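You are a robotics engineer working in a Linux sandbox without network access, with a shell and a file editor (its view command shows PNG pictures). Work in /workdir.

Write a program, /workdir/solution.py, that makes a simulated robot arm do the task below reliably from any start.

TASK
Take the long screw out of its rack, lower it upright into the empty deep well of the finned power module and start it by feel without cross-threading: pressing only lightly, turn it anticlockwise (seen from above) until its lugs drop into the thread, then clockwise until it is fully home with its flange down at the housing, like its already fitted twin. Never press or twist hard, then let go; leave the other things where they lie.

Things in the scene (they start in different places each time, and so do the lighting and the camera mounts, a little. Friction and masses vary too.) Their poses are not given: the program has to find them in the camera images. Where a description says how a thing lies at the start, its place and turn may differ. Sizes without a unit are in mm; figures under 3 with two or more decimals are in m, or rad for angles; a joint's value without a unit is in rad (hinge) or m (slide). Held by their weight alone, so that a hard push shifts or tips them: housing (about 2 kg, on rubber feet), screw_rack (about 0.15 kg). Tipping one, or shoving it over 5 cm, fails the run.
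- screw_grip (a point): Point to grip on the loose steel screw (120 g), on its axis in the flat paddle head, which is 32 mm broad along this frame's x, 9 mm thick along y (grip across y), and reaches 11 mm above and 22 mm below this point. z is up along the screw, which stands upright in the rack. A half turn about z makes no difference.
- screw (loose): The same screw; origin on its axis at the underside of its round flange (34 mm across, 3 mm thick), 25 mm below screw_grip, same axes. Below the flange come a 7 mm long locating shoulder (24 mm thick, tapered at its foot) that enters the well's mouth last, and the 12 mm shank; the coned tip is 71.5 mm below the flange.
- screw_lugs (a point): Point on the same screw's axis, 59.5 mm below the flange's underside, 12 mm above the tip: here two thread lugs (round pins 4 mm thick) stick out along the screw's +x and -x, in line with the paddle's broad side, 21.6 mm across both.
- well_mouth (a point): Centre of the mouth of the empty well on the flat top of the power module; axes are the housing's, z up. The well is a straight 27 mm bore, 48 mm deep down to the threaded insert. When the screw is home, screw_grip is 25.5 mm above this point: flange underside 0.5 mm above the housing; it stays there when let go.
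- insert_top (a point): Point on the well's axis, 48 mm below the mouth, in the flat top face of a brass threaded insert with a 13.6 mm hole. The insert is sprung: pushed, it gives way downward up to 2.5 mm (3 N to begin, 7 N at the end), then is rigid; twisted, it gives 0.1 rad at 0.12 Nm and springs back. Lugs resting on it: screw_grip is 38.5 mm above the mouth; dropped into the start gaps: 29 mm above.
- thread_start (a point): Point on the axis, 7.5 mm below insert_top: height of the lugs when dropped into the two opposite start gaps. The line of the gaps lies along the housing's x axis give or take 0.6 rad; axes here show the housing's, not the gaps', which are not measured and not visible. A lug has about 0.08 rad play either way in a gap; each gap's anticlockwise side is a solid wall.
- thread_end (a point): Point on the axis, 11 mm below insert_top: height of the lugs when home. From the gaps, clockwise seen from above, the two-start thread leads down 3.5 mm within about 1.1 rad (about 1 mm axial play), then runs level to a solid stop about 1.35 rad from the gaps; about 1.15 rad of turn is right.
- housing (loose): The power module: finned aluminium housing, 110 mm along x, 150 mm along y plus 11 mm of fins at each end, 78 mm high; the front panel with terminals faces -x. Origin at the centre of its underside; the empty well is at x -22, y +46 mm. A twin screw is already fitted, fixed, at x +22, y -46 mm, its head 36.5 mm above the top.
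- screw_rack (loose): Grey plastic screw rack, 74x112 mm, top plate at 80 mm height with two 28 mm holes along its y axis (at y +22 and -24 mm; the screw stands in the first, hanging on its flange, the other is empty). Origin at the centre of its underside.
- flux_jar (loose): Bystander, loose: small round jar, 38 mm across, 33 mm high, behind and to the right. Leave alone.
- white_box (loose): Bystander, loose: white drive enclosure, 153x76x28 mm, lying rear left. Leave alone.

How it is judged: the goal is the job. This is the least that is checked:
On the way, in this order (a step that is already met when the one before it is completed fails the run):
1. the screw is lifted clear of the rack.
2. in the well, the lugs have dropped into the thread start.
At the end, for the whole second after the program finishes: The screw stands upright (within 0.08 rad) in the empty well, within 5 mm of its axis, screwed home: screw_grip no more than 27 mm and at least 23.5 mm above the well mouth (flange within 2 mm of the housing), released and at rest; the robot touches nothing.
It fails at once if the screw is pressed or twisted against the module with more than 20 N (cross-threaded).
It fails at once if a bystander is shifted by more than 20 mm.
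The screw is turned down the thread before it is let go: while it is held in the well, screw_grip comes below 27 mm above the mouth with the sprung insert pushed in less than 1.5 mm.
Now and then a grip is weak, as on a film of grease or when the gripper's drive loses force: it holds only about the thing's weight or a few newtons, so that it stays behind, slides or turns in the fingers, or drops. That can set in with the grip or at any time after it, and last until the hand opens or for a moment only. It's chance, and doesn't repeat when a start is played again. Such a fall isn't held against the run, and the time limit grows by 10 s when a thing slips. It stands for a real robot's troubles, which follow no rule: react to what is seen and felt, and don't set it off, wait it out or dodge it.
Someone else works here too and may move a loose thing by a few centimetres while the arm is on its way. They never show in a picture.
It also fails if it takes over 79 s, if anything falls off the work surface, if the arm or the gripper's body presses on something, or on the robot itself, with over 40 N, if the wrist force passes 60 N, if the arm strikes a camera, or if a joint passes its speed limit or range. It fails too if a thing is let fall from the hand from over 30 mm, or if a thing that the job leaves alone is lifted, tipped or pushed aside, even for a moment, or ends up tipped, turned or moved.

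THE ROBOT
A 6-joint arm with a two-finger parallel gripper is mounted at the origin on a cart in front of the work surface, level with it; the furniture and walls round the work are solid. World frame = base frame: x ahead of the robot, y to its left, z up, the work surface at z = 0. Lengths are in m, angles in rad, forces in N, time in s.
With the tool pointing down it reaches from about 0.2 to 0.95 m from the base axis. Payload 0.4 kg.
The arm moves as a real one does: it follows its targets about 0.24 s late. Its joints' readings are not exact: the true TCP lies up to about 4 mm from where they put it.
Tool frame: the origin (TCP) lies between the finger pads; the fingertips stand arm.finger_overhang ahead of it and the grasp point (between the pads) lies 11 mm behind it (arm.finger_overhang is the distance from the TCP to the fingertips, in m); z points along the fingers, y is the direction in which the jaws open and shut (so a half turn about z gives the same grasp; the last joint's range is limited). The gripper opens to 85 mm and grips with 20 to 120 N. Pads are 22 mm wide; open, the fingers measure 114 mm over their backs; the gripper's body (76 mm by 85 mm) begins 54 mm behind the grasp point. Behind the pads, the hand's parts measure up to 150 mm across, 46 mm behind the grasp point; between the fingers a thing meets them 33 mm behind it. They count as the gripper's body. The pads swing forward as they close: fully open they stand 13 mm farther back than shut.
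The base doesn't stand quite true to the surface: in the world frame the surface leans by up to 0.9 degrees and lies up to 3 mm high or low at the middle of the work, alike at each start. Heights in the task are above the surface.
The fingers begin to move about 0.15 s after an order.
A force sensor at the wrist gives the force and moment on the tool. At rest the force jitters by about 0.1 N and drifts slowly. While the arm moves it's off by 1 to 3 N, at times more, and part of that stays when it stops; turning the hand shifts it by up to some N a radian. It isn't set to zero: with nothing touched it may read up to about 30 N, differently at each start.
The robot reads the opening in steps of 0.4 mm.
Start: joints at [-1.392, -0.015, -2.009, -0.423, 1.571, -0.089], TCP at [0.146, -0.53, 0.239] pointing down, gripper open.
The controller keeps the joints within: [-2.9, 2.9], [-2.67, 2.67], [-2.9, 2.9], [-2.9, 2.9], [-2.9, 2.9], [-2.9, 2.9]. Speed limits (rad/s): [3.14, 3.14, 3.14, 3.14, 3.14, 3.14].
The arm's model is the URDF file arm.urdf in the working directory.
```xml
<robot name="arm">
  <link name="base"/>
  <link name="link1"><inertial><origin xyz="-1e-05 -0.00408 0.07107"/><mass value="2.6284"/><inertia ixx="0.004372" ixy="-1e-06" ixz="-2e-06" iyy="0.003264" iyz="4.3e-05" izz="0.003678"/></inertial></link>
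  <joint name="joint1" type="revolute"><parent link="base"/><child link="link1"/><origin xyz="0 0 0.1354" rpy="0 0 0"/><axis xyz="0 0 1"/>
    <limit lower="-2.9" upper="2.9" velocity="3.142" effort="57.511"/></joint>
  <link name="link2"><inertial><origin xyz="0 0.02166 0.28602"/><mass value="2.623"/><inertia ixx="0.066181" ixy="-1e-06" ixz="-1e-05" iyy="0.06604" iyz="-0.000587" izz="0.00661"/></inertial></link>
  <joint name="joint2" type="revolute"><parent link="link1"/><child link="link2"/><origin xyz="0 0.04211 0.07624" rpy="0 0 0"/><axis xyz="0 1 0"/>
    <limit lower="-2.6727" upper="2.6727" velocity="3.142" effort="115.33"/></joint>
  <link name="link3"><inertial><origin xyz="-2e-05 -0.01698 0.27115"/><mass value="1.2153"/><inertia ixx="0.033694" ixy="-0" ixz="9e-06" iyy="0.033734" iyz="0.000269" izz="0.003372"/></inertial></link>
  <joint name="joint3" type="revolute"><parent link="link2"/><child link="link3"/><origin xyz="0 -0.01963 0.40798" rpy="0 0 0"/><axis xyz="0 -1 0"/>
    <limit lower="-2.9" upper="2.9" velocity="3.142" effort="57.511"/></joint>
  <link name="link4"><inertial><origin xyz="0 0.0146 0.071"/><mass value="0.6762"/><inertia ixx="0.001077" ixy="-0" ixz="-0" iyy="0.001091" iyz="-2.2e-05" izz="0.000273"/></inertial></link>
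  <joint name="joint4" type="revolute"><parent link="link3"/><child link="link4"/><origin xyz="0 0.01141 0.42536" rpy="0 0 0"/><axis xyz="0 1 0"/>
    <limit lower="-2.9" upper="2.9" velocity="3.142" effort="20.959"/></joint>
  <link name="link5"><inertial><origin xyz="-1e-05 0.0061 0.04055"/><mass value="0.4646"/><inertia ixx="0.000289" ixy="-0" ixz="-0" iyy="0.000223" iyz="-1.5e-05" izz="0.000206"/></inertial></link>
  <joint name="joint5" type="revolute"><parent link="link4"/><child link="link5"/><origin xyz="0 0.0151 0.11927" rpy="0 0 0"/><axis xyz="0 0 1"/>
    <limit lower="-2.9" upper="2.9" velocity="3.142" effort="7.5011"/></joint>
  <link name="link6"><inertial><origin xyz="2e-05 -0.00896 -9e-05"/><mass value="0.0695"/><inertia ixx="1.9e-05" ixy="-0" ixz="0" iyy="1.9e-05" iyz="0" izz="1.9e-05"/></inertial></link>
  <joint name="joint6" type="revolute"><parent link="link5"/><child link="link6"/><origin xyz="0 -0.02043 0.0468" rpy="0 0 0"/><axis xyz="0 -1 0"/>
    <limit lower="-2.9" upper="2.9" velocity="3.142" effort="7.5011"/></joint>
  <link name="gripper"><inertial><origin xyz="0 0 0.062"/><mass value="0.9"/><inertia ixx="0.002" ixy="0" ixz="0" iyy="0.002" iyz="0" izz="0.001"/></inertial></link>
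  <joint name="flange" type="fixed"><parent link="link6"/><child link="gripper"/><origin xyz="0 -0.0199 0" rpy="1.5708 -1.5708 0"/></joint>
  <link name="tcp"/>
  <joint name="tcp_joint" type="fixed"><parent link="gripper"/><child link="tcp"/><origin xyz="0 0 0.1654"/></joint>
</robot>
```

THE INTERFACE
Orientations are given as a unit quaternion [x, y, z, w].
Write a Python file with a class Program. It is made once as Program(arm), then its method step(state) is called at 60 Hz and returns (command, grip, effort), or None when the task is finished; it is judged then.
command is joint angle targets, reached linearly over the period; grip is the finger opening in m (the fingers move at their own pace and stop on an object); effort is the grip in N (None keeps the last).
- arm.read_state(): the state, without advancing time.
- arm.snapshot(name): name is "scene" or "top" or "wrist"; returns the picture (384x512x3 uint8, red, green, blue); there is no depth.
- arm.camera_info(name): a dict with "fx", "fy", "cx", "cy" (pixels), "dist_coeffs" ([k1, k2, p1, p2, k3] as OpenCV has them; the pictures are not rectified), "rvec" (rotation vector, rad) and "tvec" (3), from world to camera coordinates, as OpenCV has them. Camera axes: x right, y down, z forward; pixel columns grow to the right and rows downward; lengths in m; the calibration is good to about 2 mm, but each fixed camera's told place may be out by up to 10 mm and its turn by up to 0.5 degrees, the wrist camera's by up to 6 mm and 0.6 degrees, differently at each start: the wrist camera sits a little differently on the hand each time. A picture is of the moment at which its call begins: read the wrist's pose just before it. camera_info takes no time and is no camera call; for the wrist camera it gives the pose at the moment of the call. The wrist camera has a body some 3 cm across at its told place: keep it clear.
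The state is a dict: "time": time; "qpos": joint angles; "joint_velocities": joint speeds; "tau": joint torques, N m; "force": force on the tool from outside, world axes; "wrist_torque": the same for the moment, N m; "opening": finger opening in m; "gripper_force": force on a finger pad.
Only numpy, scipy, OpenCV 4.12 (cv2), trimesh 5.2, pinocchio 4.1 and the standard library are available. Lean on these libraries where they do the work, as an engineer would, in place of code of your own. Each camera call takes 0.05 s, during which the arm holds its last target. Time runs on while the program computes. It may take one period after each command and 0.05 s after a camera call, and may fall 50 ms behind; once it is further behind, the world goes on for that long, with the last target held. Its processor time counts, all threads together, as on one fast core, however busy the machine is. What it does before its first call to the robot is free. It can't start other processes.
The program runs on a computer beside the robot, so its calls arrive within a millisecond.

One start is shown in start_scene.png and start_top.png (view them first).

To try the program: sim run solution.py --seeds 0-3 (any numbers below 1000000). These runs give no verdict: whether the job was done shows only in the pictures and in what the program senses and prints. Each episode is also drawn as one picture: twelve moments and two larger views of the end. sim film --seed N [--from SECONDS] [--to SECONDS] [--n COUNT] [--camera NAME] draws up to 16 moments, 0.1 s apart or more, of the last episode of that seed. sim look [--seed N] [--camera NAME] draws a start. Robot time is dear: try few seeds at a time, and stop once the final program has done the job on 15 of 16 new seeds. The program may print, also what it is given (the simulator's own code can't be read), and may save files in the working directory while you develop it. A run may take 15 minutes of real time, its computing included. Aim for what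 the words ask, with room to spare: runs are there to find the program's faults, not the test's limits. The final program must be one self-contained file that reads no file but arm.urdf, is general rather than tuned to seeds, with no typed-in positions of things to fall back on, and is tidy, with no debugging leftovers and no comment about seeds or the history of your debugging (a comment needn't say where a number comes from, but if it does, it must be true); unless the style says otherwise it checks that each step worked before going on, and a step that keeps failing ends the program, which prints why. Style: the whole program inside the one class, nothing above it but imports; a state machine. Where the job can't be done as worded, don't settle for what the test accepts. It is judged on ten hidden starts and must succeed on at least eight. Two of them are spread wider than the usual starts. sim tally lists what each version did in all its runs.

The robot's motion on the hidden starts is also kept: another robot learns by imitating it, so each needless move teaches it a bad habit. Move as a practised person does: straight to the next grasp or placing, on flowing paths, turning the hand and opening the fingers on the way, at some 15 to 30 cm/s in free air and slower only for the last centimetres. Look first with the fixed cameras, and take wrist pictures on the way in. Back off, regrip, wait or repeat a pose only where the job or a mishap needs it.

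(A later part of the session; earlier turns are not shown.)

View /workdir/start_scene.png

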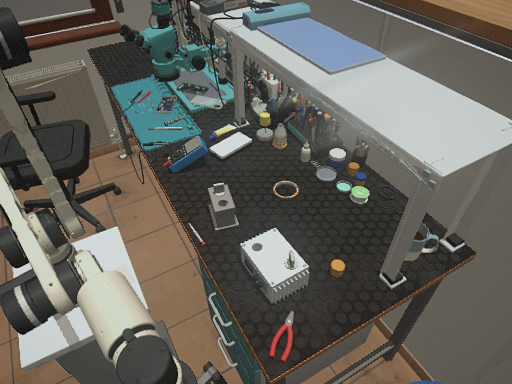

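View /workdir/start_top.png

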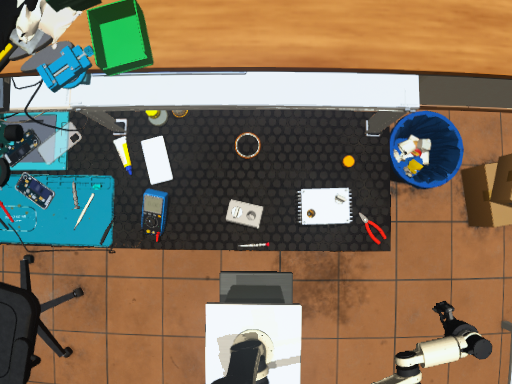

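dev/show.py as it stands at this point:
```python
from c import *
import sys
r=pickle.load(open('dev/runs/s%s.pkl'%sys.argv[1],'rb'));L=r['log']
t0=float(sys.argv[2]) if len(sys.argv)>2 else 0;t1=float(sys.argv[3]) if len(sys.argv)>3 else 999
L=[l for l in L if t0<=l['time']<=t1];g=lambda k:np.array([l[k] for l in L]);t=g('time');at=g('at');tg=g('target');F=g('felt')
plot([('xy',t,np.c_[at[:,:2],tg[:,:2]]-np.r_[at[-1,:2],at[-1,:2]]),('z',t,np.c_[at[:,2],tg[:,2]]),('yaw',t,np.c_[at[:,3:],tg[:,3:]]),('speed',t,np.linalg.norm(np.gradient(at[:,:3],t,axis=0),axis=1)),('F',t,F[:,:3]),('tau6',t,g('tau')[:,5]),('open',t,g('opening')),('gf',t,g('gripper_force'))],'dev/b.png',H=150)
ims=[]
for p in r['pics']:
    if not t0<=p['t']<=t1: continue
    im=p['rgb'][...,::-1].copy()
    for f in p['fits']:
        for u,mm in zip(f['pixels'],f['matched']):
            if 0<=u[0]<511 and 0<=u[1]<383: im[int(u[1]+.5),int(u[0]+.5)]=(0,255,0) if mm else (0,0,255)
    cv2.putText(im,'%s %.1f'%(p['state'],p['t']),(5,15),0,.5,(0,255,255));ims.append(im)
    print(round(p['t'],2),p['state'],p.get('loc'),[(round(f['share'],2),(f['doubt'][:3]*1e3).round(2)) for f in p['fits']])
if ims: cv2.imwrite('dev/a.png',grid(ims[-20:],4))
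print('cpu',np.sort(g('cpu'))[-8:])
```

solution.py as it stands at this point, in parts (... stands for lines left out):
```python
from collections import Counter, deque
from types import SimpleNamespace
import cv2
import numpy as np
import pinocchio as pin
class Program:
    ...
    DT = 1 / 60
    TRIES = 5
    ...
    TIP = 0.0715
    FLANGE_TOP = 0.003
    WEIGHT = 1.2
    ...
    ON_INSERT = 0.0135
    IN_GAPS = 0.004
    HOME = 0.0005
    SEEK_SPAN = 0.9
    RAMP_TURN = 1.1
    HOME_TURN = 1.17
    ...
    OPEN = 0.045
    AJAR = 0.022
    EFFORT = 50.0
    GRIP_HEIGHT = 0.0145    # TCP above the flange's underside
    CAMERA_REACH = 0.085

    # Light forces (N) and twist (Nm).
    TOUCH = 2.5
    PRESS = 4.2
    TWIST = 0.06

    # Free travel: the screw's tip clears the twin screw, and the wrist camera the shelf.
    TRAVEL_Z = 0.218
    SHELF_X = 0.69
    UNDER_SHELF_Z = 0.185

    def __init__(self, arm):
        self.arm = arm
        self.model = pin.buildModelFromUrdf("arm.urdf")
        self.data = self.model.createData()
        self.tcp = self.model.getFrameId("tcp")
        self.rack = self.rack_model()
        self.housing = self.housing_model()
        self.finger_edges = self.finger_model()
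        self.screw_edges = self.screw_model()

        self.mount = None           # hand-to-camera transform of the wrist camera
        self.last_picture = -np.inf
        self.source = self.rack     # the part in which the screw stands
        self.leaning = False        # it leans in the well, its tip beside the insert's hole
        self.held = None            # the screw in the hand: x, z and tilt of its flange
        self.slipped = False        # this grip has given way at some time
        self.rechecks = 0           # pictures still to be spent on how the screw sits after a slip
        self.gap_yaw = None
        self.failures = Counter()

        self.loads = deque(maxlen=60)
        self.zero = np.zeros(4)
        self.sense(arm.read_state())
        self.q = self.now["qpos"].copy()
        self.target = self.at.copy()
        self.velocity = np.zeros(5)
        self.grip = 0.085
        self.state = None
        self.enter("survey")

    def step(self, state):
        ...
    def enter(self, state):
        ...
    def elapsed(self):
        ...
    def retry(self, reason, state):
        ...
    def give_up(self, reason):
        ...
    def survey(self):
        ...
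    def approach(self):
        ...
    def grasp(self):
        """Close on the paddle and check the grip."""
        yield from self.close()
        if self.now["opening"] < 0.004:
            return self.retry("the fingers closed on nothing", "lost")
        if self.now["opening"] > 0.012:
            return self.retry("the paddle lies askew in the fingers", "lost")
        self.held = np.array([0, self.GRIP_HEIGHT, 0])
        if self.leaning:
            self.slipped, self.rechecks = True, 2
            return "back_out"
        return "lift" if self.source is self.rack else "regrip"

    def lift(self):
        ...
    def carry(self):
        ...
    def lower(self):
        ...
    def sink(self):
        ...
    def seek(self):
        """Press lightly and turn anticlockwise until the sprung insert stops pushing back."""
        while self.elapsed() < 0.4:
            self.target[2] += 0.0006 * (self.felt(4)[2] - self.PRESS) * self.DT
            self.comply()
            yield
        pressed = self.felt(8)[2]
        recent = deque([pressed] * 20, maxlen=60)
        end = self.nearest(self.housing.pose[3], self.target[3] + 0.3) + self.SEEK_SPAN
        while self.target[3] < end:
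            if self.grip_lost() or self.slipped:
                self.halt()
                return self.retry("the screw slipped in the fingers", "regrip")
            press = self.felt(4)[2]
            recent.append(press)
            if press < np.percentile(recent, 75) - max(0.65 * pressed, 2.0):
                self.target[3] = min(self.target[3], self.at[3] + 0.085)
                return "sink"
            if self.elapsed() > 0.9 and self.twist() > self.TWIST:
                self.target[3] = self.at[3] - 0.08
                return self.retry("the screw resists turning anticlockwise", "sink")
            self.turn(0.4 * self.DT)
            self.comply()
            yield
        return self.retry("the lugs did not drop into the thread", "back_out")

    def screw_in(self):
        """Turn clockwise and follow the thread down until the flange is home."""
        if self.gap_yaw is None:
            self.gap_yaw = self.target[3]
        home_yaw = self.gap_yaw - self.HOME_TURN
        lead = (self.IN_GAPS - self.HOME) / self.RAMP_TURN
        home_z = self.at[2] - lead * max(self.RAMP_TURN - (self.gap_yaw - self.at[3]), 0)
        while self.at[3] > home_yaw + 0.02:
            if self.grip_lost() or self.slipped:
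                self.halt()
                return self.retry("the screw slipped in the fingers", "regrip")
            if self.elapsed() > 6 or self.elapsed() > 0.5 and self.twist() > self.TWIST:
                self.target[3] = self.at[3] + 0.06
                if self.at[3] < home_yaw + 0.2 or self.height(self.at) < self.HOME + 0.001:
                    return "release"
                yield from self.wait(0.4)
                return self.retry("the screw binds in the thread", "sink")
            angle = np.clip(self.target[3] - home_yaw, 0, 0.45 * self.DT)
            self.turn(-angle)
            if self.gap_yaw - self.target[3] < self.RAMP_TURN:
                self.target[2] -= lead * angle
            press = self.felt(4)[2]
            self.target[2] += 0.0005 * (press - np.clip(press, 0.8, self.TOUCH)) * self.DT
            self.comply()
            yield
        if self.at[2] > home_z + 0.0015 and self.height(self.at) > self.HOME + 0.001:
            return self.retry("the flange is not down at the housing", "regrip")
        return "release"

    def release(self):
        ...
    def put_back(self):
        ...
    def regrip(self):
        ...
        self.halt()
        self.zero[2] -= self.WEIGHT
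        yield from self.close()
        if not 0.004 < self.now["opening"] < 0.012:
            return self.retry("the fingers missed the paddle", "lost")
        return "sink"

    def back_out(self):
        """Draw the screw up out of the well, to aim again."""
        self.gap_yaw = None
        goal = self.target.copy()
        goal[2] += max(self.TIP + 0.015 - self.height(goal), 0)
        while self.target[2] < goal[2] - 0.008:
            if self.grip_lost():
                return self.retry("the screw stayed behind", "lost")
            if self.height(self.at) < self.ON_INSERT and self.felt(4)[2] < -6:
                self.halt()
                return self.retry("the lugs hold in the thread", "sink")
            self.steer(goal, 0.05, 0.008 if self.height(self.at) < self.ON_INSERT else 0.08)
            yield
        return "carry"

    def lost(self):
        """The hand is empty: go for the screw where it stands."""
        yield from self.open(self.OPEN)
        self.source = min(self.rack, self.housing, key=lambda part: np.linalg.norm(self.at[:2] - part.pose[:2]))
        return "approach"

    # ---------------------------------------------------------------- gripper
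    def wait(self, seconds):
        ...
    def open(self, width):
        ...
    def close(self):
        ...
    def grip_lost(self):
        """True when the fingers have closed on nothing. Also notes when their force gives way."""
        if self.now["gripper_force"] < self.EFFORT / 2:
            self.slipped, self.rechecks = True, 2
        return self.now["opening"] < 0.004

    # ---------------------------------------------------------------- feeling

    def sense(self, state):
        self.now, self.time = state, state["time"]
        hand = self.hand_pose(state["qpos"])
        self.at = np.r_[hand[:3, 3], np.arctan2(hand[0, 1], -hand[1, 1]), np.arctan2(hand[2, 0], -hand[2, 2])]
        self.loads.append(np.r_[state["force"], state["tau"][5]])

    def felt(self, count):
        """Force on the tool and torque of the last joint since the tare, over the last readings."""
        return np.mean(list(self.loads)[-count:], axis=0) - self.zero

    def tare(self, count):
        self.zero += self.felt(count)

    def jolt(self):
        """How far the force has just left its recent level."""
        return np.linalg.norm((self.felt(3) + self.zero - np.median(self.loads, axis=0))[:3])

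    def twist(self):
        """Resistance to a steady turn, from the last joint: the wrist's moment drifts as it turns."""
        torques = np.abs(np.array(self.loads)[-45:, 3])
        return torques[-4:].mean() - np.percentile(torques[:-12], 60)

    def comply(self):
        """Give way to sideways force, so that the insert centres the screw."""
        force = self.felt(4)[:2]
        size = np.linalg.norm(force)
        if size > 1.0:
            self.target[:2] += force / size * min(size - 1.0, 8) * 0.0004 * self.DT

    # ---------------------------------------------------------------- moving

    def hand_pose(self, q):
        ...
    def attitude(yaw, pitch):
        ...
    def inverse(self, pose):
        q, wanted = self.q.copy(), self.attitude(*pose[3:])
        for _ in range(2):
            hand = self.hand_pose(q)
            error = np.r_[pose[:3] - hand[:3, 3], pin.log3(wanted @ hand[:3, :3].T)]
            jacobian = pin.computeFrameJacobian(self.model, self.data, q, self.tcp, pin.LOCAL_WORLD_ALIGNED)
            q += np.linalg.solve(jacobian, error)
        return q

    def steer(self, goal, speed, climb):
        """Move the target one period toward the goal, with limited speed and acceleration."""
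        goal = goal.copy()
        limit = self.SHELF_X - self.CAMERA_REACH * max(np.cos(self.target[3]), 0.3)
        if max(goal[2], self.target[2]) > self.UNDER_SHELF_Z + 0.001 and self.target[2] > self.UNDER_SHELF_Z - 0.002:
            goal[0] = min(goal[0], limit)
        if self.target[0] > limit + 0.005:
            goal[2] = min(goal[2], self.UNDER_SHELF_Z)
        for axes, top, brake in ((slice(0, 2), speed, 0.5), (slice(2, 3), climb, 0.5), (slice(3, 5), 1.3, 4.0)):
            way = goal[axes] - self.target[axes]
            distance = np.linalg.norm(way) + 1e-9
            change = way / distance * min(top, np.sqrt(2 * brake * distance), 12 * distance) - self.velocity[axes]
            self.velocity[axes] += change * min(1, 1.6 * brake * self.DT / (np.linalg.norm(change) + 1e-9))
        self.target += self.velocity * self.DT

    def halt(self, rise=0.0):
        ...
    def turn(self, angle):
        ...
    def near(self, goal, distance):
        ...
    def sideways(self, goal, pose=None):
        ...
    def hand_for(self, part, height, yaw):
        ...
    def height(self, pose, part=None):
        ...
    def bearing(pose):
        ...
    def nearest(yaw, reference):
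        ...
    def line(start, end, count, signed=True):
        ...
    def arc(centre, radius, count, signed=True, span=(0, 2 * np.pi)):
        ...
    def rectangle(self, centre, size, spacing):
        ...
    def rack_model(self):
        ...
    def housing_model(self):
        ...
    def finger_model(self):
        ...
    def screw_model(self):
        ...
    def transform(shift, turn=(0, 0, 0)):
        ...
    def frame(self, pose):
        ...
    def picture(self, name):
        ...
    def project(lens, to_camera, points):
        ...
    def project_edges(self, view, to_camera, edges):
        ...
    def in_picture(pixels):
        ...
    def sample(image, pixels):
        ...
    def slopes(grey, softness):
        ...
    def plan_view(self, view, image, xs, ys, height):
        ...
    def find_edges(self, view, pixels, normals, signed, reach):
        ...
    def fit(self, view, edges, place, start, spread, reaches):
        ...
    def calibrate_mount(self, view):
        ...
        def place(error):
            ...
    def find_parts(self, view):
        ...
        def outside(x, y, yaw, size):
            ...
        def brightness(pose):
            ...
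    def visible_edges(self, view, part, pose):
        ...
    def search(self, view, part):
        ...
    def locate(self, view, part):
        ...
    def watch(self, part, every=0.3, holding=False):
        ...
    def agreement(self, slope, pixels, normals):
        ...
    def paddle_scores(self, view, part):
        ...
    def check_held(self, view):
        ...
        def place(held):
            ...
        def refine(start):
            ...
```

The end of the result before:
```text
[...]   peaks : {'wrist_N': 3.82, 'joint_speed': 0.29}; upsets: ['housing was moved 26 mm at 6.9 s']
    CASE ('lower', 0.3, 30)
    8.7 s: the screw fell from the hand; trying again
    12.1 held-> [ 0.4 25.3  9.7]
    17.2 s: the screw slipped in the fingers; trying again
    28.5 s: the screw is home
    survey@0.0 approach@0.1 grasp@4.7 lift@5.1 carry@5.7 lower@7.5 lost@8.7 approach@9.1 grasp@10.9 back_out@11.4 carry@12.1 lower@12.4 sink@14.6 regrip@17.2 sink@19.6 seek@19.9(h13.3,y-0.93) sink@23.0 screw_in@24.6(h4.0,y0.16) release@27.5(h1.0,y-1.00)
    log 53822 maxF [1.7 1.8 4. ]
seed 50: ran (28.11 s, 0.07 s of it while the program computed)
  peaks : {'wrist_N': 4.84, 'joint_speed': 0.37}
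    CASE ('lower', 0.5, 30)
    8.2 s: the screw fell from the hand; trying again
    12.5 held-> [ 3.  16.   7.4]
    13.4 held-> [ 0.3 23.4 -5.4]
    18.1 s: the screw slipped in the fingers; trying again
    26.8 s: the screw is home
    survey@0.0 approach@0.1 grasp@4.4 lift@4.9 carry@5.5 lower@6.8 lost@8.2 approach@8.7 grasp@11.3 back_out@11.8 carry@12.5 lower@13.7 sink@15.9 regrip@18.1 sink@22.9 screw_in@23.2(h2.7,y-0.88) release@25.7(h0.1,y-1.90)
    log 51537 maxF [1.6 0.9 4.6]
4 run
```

```bash
cd /workdir; python - <<'E'
import pickle,numpy as np
for k in list(range(100,116))+list(range(40,51)):
    L=pickle.load(open('dev/runs/s%d.pkl'%k,'rb'))['log'];t=np.abs([l['tau'][5] for l in L]);v=np.abs([l['joint_velocities'][5] for l in L]);st=np.array([l['state'] for l in L])
    free=(v>.1)&np.isin(st,['approach','carry']);f=np.median(t[free]);m=np.convolve(t,np.ones(4)/4)[:len(t)]-f
    print(k,free.sum(),round(f,3),[round(m[st==x].max(),3) for x in('seek','screw_in') if (st==x).any()])
E
python dev/show.py 104 0 10.5 >/dev/null; ls -t pics | head -3; ls pics/*_104.png
```

View /workdir/dev/b.png

```text
100 281 0.154 [np.float64(0.035), np.float64(0.023)]
101 261 0.15 [np.float64(0.025), np.float64(0.017)]
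102 330 0.153 [np.float64(0.027), np.float64(0.175)]
103 233 0.153 [np.float64(0.029), np.float64(0.017)]
104 294 0.153 [np.float64(0.032), np.float64(0.022)]
105 294 0.152 [np.float64(0.037), np.float64(0.023)]
106 290 0.152 [np.float64(0.022), np.float64(0.02)]
107 309 0.154 [np.float64(0.041), np.float64(0.016)]
108 298 0.153 [np.float64(0.034), np.float64(0.019)]
109 217 0.154 [np.float64(0.016), np.float64(0.052)]
110 262 0.154 [np.float64(0.026), np.float64(0.026)]
111 275 0.151 [np.float64(0.032), np.float64(0.022)]
112 316 0.154 [np.float64(0.064), np.float64(0.023)]
113 288 0.153 [np.float64(0.018), np.float64(0.022)]
114 221 0.152 [np.float64(0.023), np.float64(0.021)]
115 233 0.152 [np.float64(0.026), np.float64(0.018)]
40 247 0.155 [np.float64(0.065)]
41 284 0.153 [np.float64(0.027), np.float64(0.017)]
42 290 0.152 [np.float64(0.035), np.float64(0.024)]
43 303 0.152 [np.float64(0.017), np.float64(0.018)]
44 413 0.152 [np.float64(0.027), np.float64(0.027)]
45 257 0.152 [np.float64(0.034), np.float64(0.017)]
46 298 0.153 [np.float64(0.015), np.float64(0.037)]
47 305 0.152 [np.float64(0.038), np.float64(0.04)]
48 297 0.153 [np.float64(0.021), np.float64(0.026)]
49 304 0.153 [np.float64(0.024), np.float64(0.021)]
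50 373 0.153 [np.float64(0.066)]
film_82_50.png
film_82_49.png
film_82_48.png
pics/film_70_104.png
```

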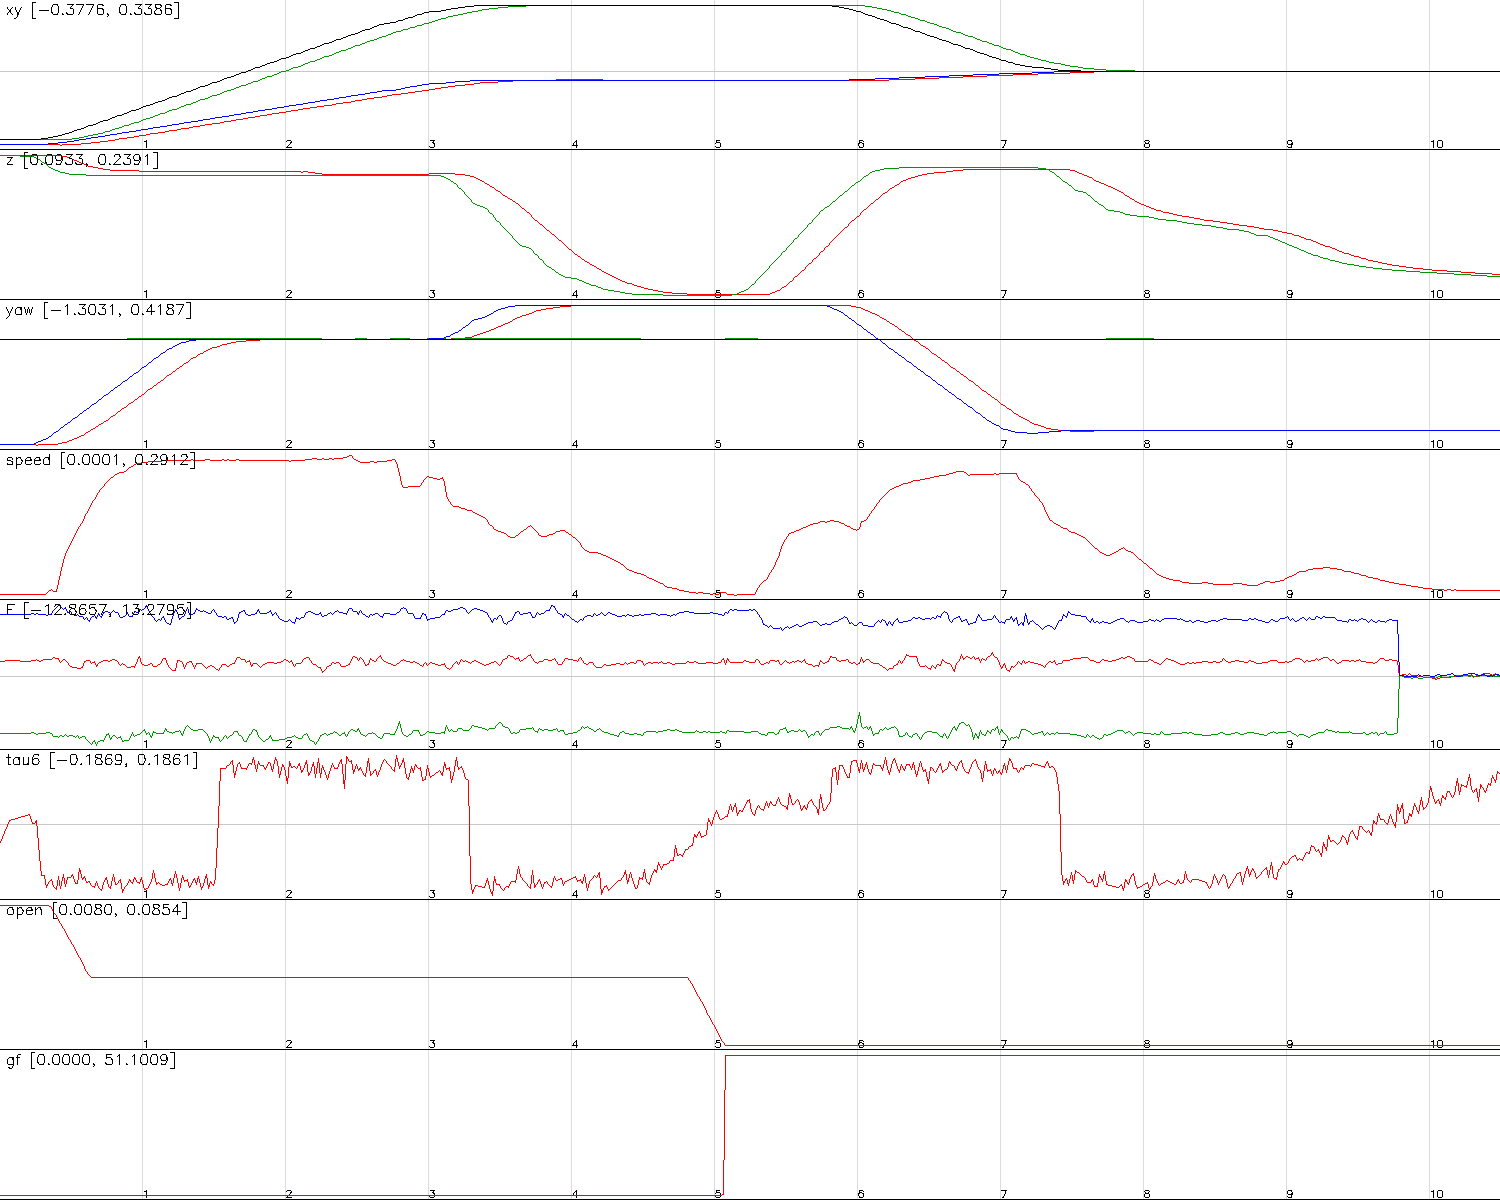

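```bash
cd /workdir; python - <<'E'
s=open('solution.py').read()
def rep(a,b,n=1):
    global s
    assert s.count(a)==n,(a,s.count(a))
    s=s.replace(a,b)
rep("TWIST = 0.06","TWIST = 0.065")
rep("        self.zero = np.zeros(4)\n","        self.zero = np.zeros(3)\n        self.frictions = []         # torques of the last joint while it turns\n")
rep("if self.elapsed() > 0.9 and self.twist() > self.TWIST:","if self.twist() > self.TWIST:")
rep("if self.elapsed() > 6 or self.elapsed() > 0.5 and self.twist() > self.TWIST:","if self.twist() > self.TWIST or self.elapsed() > 6:")
rep("""                self.target[3] = self.at[3] - 0.08
""","""                self.target[3] = self.at[3] - 0.08
                yield from self.wait(0.2)
""")
s=s[:s.index('    def sense(')]+'''    def sense(self, state):
        self.now, self.time = state, state["time"]
        hand = self.hand_pose(state["qpos"])
        rough_yaw = state["qpos"][0] - state["qpos"][5]
        self.at = np.r_[hand[:3, 3], self.nearest(np.arctan2(hand[0, 1], -hand[1, 1]), rough_yaw),
                        np.arctan2(hand[2, 0], -hand[2, 2])]
        self.forces.append(np.array(state["force"]))
        self.torques.append(abs(state["tau"][5]))
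        if abs(state["joint_velocities"][5]) > 0.1:
            self.frictions.append(self.torques[-1])

    def felt(self, count):
        """Force on the tool since the tare, averaged over the last readings."""
        return np.mean(list(self.forces)[-count:], axis=0) - self.zero

    def tare(self, count):
        self.zero += self.felt(count)

    def jolt(self):
        """How far the force has just left its recent level."""
        return np.linalg.norm(self.felt(3) + self.zero - np.median(self.forces, axis=0))

    def twist(self):
        """Resistance to turning, read at the last joint: the wrist's moment drifts as the hand turns."""
        return np.mean(self.torques) - np.median(self.frictions)

'''+s[s.index('    def comply('):]
rep("self.loads = deque(maxlen=60)","self.forces = deque(maxlen=60)\n        self.torques = deque(maxlen=4)")
rep("""            q += np.linalg.solve(jacobian, error)
        return q""","""            q += np.linalg.solve(jacobian, error)
        return np.clip(q, self.model.lowerPositionLimit + 0.03, self.model.upperPositionLimit - 0.03)""")
rep("""        end = self.nearest(self.housing.pose[3], self.target[3] + 0.3) + self.SEEK_SPAN
""","""        middle = self.nearest(self.housing.pose[3], self.target[3] + 0.3)
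        end = min(middle + self.SEEK_SPAN, self.bearing(self.housing.pose) + 2.85)
""")
rep("""        if max(goal[2], self.target[2]) > self.UNDER_SHELF_Z + 0.001 and self.target[2] > self.UNDER_SHELF_Z - 0.002:
            goal[0] = min(goal[0], limit)
        if self.target[0] > limit + 0.005:
            goal[2] = min(goal[2], self.UNDER_SHELF_Z)
""","""        if self.target[0] > limit + 0.005 or goal[0] > limit and self.target[0] > limit - 0.04:
            goal[2] = min(goal[2], self.UNDER_SHELF_Z)
        if self.target[2] > self.UNDER_SHELF_Z + 0.003:
            goal[0] = min(goal[0], limit)
""")
rep('''with limited speed and acceleration."""''','''with limited speed and acceleration.

        The hand comes down below the shelf before the wrist camera reaches under its edge.
        """''')
s=s[:s.index('    def back_out(')]+'''    def back_out(self):
        """Draw the screw up out of the well, to aim again."""
        self.gap_yaw = None
        goal, start = self.target.copy(), self.at[2]
        goal[2] += max(self.TIP + 0.015 - self.height(goal), 0)
        while self.target[2] < goal[2] - 0.008:
            if self.grip_lost():
                return self.retry("the screw stayed behind", "lost")
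            may_catch = self.previous != "lower" and self.at[2] < start + 0.004
            if may_catch and self.felt(4)[2] < -5:
                self.halt()
                return self.retry("the lugs hold in the thread", "regrip")
            self.steer(goal, 0.05, 0.008 if may_catch else 0.08)
            yield
        return "carry"

'''+s[s.index('    def lost('):]
rep("""        if self.leaning:
""","""        if self.leaning:
            self.tare(3)
""")
rep("""            self.target[2] += 0.0006 * (self.felt(4)[2] - self.PRESS) * self.DT""","""            self.target[2] += 0.0006 * (self.felt(4)[2] - self.PRESS) * self.DT""")
rep("""        self.held = np.array([0, self.GRIP_HEIGHT, 0])
        if self.leaning""","""        self.held = np.array([0, self.GRIP_HEIGHT, 0])
        if self.leaning""")
open('solution.py','w').write(s)
E
awk 'length>120' solution.py; sed -n 1,420p solution.py
```

```text
        in_view = self.in_picture(self.project(self.arm.camera_info("wrist"), to_camera, part.edges[:, :3])).mean() > 0.6
from collections import Counter, deque
from types import SimpleNamespace

import cv2
import numpy as np
import pinocchio as pin


class Program:
    """Takes the screw from its rack and screws it into the power module by feel.

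    A state machine. Each state is a generator method that yields once per control period and
    returns the name of the next state, or None to end the program:

        survey > approach > grasp > lift > carry > lower > sink > seek > sink > screw_in > release

    put_back, regrip, back_out and lost are entered only after a mishap.

    A hand pose is (x, y, z, yaw, pitch), pitch being the lean from straight down about the jaws'
    axis. A part's pose is (x, y, z, yaw) of the mouth of the hole that takes the screw.
    """

    DT = 1 / 60
    TRIES = 5

    # The screw, measured from the underside of its flange.
    TIP = 0.0715
    FLANGE_TOP = 0.003
    WEIGHT = 1.2

    # Height of the flange above the well's mouth, and the turns that the thread needs.
    ON_INSERT = 0.0135
    IN_GAPS = 0.004
    HOME = 0.0005
    SEEK_SPAN = 0.9
    RAMP_TURN = 1.1
    HOME_TURN = 1.17

    # The hand.
    OPEN = 0.045
    AJAR = 0.022
    EFFORT = 50.0
    GRIP_HEIGHT = 0.0145    # TCP above the flange's underside
    CAMERA_REACH = 0.085

    # Light forces (N) and twist (Nm).
    TOUCH = 2.5
    PRESS = 4.2
    TWIST = 0.065

    # Free travel: the screw's tip clears the twin screw, and the wrist camera the shelf.
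    TRAVEL_Z = 0.218
    SHELF_X = 0.69
    UNDER_SHELF_Z = 0.185

    def __init__(self, arm):
        self.arm = arm
        self.model = pin.buildModelFromUrdf("arm.urdf")
        self.data = self.model.createData()
        self.tcp = self.model.getFrameId("tcp")
        self.rack = self.rack_model()
        self.housing = self.housing_model()
        self.finger_edges = self.finger_model()
        self.screw_edges = self.screw_model()

        self.mount = None           # hand-to-camera transform of the wrist camera
        self.last_picture = -np.inf
        self.source = self.rack     # the part in which the screw stands
        self.leaning = False        # it leans in the well, its tip beside the insert's hole
        self.held = None            # the screw in the hand: x, z and tilt of its flange
        self.slipped = False        # this grip has given way at some time
        self.rechecks = 0           # pictures still to be spent on how the screw sits after a slip
        self.gap_yaw = None
        self.failures = Counter()

        self.forces = deque(maxlen=60)
        self.torques = deque(maxlen=4)
        self.zero = np.zeros(3)
        self.frictions = []         # torques of the last joint while it turns
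        self.sense(arm.read_state())
        self.q = self.now["qpos"].copy()
        self.target = self.at.copy()
        self.velocity = np.zeros(5)
        self.grip = 0.085
        self.state = None
        self.enter("survey")

    def step(self, state):
        self.sense(state)
        while True:
            try:
                next(self.running)
            except StopIteration as end:
                if end.value is None:
                    return None
                self.enter(end.value)
            else:
                self.q = self.inverse(self.target)
                return self.q, self.grip, self.EFFORT

    def enter(self, state):
        self.previous, self.state, self.entered = self.state, state, self.time
        self.running = getattr(self, state)()

    def elapsed(self):
        return self.time - self.entered

    def retry(self, reason, state):
        """The state in which to try again, or None if this keeps going wrong."""
        self.failures[reason] += 1
        if self.failures[reason] >= self.TRIES:
            return self.give_up(f"{reason}, {self.TRIES} times")
        print(f"{self.time:.1f} s: {reason}; trying again")
        return state

    def give_up(self, reason):
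        print(f"{self.time:.1f} s: giving up in {self.state}: {reason}")

    # ---------------------------------------------------------------- states

    def survey(self):
        """Calibrate the wrist camera on the open fingers; find the parts with the top camera."""
        calibrated = self.calibrate_mount(self.picture("wrist"))
        yield
        if not calibrated:
            return self.retry("the wrist camera does not show the fingers", "survey")
        if not self.find_parts(self.picture("top")):
            return self.retry("the top camera does not show both rack and housing", "survey")
        return "approach"

    def approach(self):
        """Come down round the paddle, following it in the wrist pictures on the way."""
        part = self.source
        part.seen, votes, looks, found = -np.inf, 0, 0, False
        bearing = self.bearing(part.pose)
        yaw = self.nearest(part.pose[3], bearing) if self.held is None else self.target[3]
        self.grip = self.OPEN
        while self.elapsed() < 12:
            grasp_z = part.pose[2] + part.seats[:, 2].max() + self.GRIP_HEIGHT
            clear_z = grasp_z + 0.04
            view = self.watch(part) if self.at[2] > grasp_z + 0.012 else None
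            scores = self.paddle_scores(view, part) if view and self.at[2] > clear_z - 0.008 else None
            if scores is not None:
                votes, looks, found = 0.7 * votes + scores, looks + 1, found or scores.max() > 0.25
                seat, step = np.unravel_index(votes.argmax(), votes.shape)
                self.leaning = part.seats[seat, :2].any()
                if found:
                    yaw = self.nearest(part.pose[3] + np.pi * step / votes.shape[1], (yaw + bearing) / 2)
                elif looks >= 8:
                    return self.give_up(f"no screw stands in the {part.name}")

            goal = np.r_[part.pose[:2], grasp_z, yaw, 0]
            off = self.sideways(goal)
            if self.time - part.seen > 1.5:
                goal[2] = self.TRAVEL_Z
            elif off > 0.004 or not found:
                goal[2] = min(clear_z + 0.8 * off, self.TRAVEL_Z)
            elif self.near(goal, 0.003):
                return "grasp"
            if off > 0.008 and self.target[2] < clear_z - 0.005:
                if self.velocity[2] < 0:
                    self.halt()
                goal = np.r_[self.target[:2], goal[2], self.target[3:]]
            if self.at[2] < clear_z and self.jolt() > 8:
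                self.halt(0.01)
                yield from self.wait(0.5)
                return self.retry("the fingers bumped into something", "approach")
            self.steer(goal, 0.28, np.clip(4 * (self.target[2] - grasp_z), 0.05, 0.16))
            yield
        return self.give_up(f"the wrist camera does not show the {part.name}")

    def grasp(self):
        """Close on the paddle and check the grip."""
        yield from self.close()
        if self.now["opening"] < 0.004:
            return self.retry("the fingers closed on nothing", "lost")
        if self.now["opening"] > 0.012:
            return self.retry("the paddle lies askew in the fingers", "lost")
        self.held = np.array([0, self.GRIP_HEIGHT, 0])
        if self.leaning:
            self.tare(3)
            self.slipped, self.rechecks = True, 2
            return "back_out"
        return "lift" if self.source is self.rack else "regrip"

    def lift(self):
        """Draw the screw straight up out of the rack."""
        goal = np.r_[self.target[:2], self.TRAVEL_Z, self.target[3:]]
        while self.height(self.target, self.rack) < self.TIP + 0.01:
            if self.grip_lost():
                return self.retry("the screw stayed behind", "lost")
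            if self.slipped:
                return self.retry("the grip is weak", "put_back")
            self.steer(goal, 0.1, 0.16)
            yield
        return "carry"

    def carry(self):
        """Bring the tip over the well, following the housing and the held screw in the pictures."""
        housing = self.housing
        housing.seen = -np.inf
        yaw = self.nearest(housing.pose[3] - self.SEEK_SPAN, self.bearing(housing.pose) - 0.35)
        while self.elapsed() < 12:
            if self.grip_lost():
                return self.retry("the screw fell from the hand", "lost")
            self.watch(housing, holding=True)
            yaw = self.nearest(housing.pose[3] - self.SEEK_SPAN, yaw)
            goal = self.hand_for(housing, self.TIP + 0.008, yaw)
            off = self.sideways(goal)
            sighted = self.time - housing.seen < 0.7
            if sighted and off < 0.001 and self.target[2] < goal[2] + 0.01 and self.sideways(goal, self.at) < 0.008:
                return "lower"
            travel = self.TRAVEL_Z - self.GRIP_HEIGHT - self.TIP - housing.height
            goal[2] += min(0.8 * off, travel) if sighted else travel
            self.steer(goal, 0.25, 0.12)
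            yield
        return self.give_up("the wrist camera does not show the housing")

    def lower(self):
        """Lower the screw down the bore, slowly where its tip passes the mouth and nears the insert."""
        housing, yaw = self.housing, self.target[3]
        while self.height(self.at) > self.ON_INSERT + 0.016:
            tip = self.height(self.at) - self.TIP
            if self.grip_lost():
                return self.retry("the screw fell from the hand", "lost")
            if self.jolt() > 4:
                self.halt(0.005)
                return self.retry("the screw struck the housing", "back_out")
            if tip > -0.003:
                self.watch(housing, every=0.2, holding=tip > 0)
            goal = self.hand_for(housing, self.ON_INSERT, yaw)
            if tip > -0.003 and self.sideways(goal) > 0.004:
                self.halt(0.003)
                return self.retry("the well is no longer under the tip", "back_out")
            slow_at = 0.028 if self.slipped else 0.020
            speed = np.clip(2.5 * (self.height(self.target) - slow_at), 0.012, 0.028 if tip > -0.001 else 0.06)
            self.steer(goal, 0.05, speed)
            yield
        self.tare(20)
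        return "sink"

    def sink(self):
        """Go down until the lugs bear, and tell from the depth what they bear on."""
        self.velocity[:] = 0
        free_down_to = {"lower": self.ON_INSERT + 0.003, "seek": self.IN_GAPS + 0.002}.get(self.previous, np.inf)
        while True:
            height, ahead = self.height(self.at), self.height(self.target)
            press = self.felt(4)[2]
            if self.grip_lost():
                return self.retry("the screw fell from the hand", "lost")
            if press > self.TOUCH and height < self.ON_INSERT + 0.005 and self.elapsed() > 0.3:
                break
            if ahead < self.HOME - 0.006:
                return self.retry("nothing bears the screw", "regrip")
            if self.elapsed() > 7 or press > 12:
                self.halt(0.002)
                return self.retry("the shank does not enter the insert", "back_out")
            self.target[2] -= (0.009 if ahead > free_down_to else 0.004) * np.clip(2 - press / 2, -1, 1) * self.DT
            self.comply()
            yield
        if self.slipped:
            self.halt()
            return self.retry("the screw slipped in the fingers", "regrip")
        if self.previous == "lower" and height > (self.ON_INSERT + self.IN_GAPS) / 2 - 0.002:
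            self.held[1] += height - self.ON_INSERT  # from here on, depths count from this touch
            return "seek"
        if height < self.IN_GAPS + 0.002:
            self.halt()
            return "screw_in"
        return "seek"

    def seek(self):
        """Press lightly and turn anticlockwise until the sprung insert stops pushing back."""
        while self.elapsed() < 0.4:
            self.target[2] += 0.0006 * (self.felt(4)[2] - self.PRESS) * self.DT
            self.comply()
            yield
        pressed = self.felt(8)[2]
        recent = deque([pressed] * 20, maxlen=60)
        middle = self.nearest(self.housing.pose[3], self.target[3] + 0.3)
        end = min(middle + self.SEEK_SPAN, self.bearing(self.housing.pose) + 2.85)
        while self.target[3] < end:
            if self.grip_lost() or self.slipped:
                self.halt()
                return self.retry("the screw slipped in the fingers", "regrip")
            press = self.felt(4)[2]
            recent.append(press)
            if press < np.percentile(recent, 75) - max(0.65 * pressed, 2.0):
                self.target[3] = min(self.target[3], self.at[3] + 0.085)
                return "sink"
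            if self.twist() > self.TWIST:
                self.target[3] = self.at[3] - 0.08
                yield from self.wait(0.2)
                return self.retry("the screw resists turning anticlockwise", "sink")
            self.turn(0.4 * self.DT)
            self.comply()
            yield
        return self.retry("the lugs did not drop into the thread", "back_out")

    def screw_in(self):
        """Turn clockwise and follow the thread down until the flange is home."""
        if self.gap_yaw is None:
            self.gap_yaw = self.target[3]
        home_yaw = self.gap_yaw - self.HOME_TURN
        lead = (self.IN_GAPS - self.HOME) / self.RAMP_TURN
        home_z = self.at[2] - lead * max(self.RAMP_TURN - (self.gap_yaw - self.at[3]), 0)
        while self.at[3] > home_yaw + 0.02:
            if self.grip_lost() or self.slipped:
                self.halt()
                return self.retry("the screw slipped in the fingers", "regrip")
            if self.twist() > self.TWIST or self.elapsed() > 6:
                self.target[3] = self.at[3] + 0.06
                if self.at[3] < home_yaw + 0.2 or self.height(self.at) < self.HOME + 0.001:
                    return "release"
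                yield from self.wait(0.4)
                return self.retry("the screw binds in the thread", "sink")
            angle = np.clip(self.target[3] - home_yaw, 0, 0.45 * self.DT)
            self.turn(-angle)
            if self.gap_yaw - self.target[3] < self.RAMP_TURN:
                self.target[2] -= lead * angle
            press = self.felt(4)[2]
            self.target[2] += 0.0005 * (press - np.clip(press, 0.8, self.TOUCH)) * self.DT
            self.comply()
            yield
        if self.at[2] > home_z + 0.0015 and self.height(self.at) > self.HOME + 0.001:
            return self.retry("the flange is not down at the housing", "regrip")
        return "release"

    def release(self):
        """Let go and draw the hand up clear of the paddle."""
        if not (yield from self.open(0.03)):
            return self.give_up("the fingers do not open")
        goal = self.target + [0, 0, 0.05, 0, 0]
        while not self.near(goal, 0.005):
            self.steer(goal, 0.1, 0.16)
            yield
        print(f"{self.time:.1f} s: the screw is home")

    # ---------------------------------------------------------------- states after a mishap

    def put_back(self):
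        """Hang the screw on the rack again, to grip it afresh."""
        self.halt()
        goal = np.r_[self.target[:2], self.rack.pose[2] + self.GRIP_HEIGHT, self.target[3:]]
        while not self.near(goal, 0.002):
            if self.grip_lost():
                return "lost"
            if self.elapsed() > 0.5 and self.jolt() > 4:
                self.halt()
                break
            self.steer(goal, 0.05, 0.03)
            yield
        yield from self.open(self.AJAR)
        while not self.near(goal, 0.002):
            self.steer(goal, 0.05, 0.05)
            yield
        return "grasp"

    def regrip(self):
        """Let the screw stand in the well, feel for its flange with the fingertips and grip again."""
        yield from self.open(self.AJAR)
        goal = self.target.copy()
        if goal[4]:
            goal[[0, 1, 4]] = *self.housing.pose[:2], 0
        while not self.near(goal, 0.0015) and self.elapsed() < 2 or self.elapsed() < 0.5:
            self.steer(goal, 0.05, 0.04)
            yield
        self.tare(10)
        self.held = np.array([0, self.arm.finger_overhang + self.FLANGE_TOP, 0])
        while self.felt(4)[2] < 1.5:
            if self.height(self.at) < self.HOME - 0.005:
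                return self.retry("the fingertips do not find the flange", "lost")
            self.target[2] -= (0.012 if self.height(self.target) > self.ON_INSERT + 0.002 else 0.005) * self.DT
            yield
        self.halt()
        self.zero[2] -= self.WEIGHT
        yield from self.close()
        if not 0.004 < self.now["opening"] < 0.012:
            return self.retry("the fingers missed the paddle", "lost")
        return "sink"

    def back_out(self):
        """Draw the screw up out of the well, to aim again."""
        self.gap_yaw = None
        goal, start = self.target.copy(), self.at[2]
        goal[2] += max(self.TIP + 0.015 - self.height(goal), 0)
        while self.target[2] < goal[2] - 0.008:
            if self.grip_lost():
                return self.retry("the screw stayed behind", "lost")
            may_catch = self.previous != "lower" and self.at[2] < start + 0.004
            if may_catch and self.felt(4)[2] < -5:
                self.halt()
                return self.retry("the lugs hold in the thread", "regrip")
            self.steer(goal, 0.05, 0.008 if may_catch else 0.08)
            yield
        return "carry"

    def lost(self):
        """The hand is empty: go for the screw where it stands."""
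        yield from self.open(self.OPEN)
        self.source = min(self.rack, self.housing, key=lambda part: np.linalg.norm(self.at[:2] - part.pose[:2]))
        return "approach"

    # ---------------------------------------------------------------- gripper

    def wait(self, seconds):
        end = self.time + seconds
        while self.time < end:
            yield

    def open(self, width):
        self.grip, end = width, self.time + 1.5
        while self.now["opening"] < width - 0.002 and self.time < end:
            yield
        return self.time < end

    def close(self):
        self.grip, end, steady = 0.0, self.time + 1.0, 0
        self.velocity[:] = 0
        while steady < 4 and self.time < end:
```

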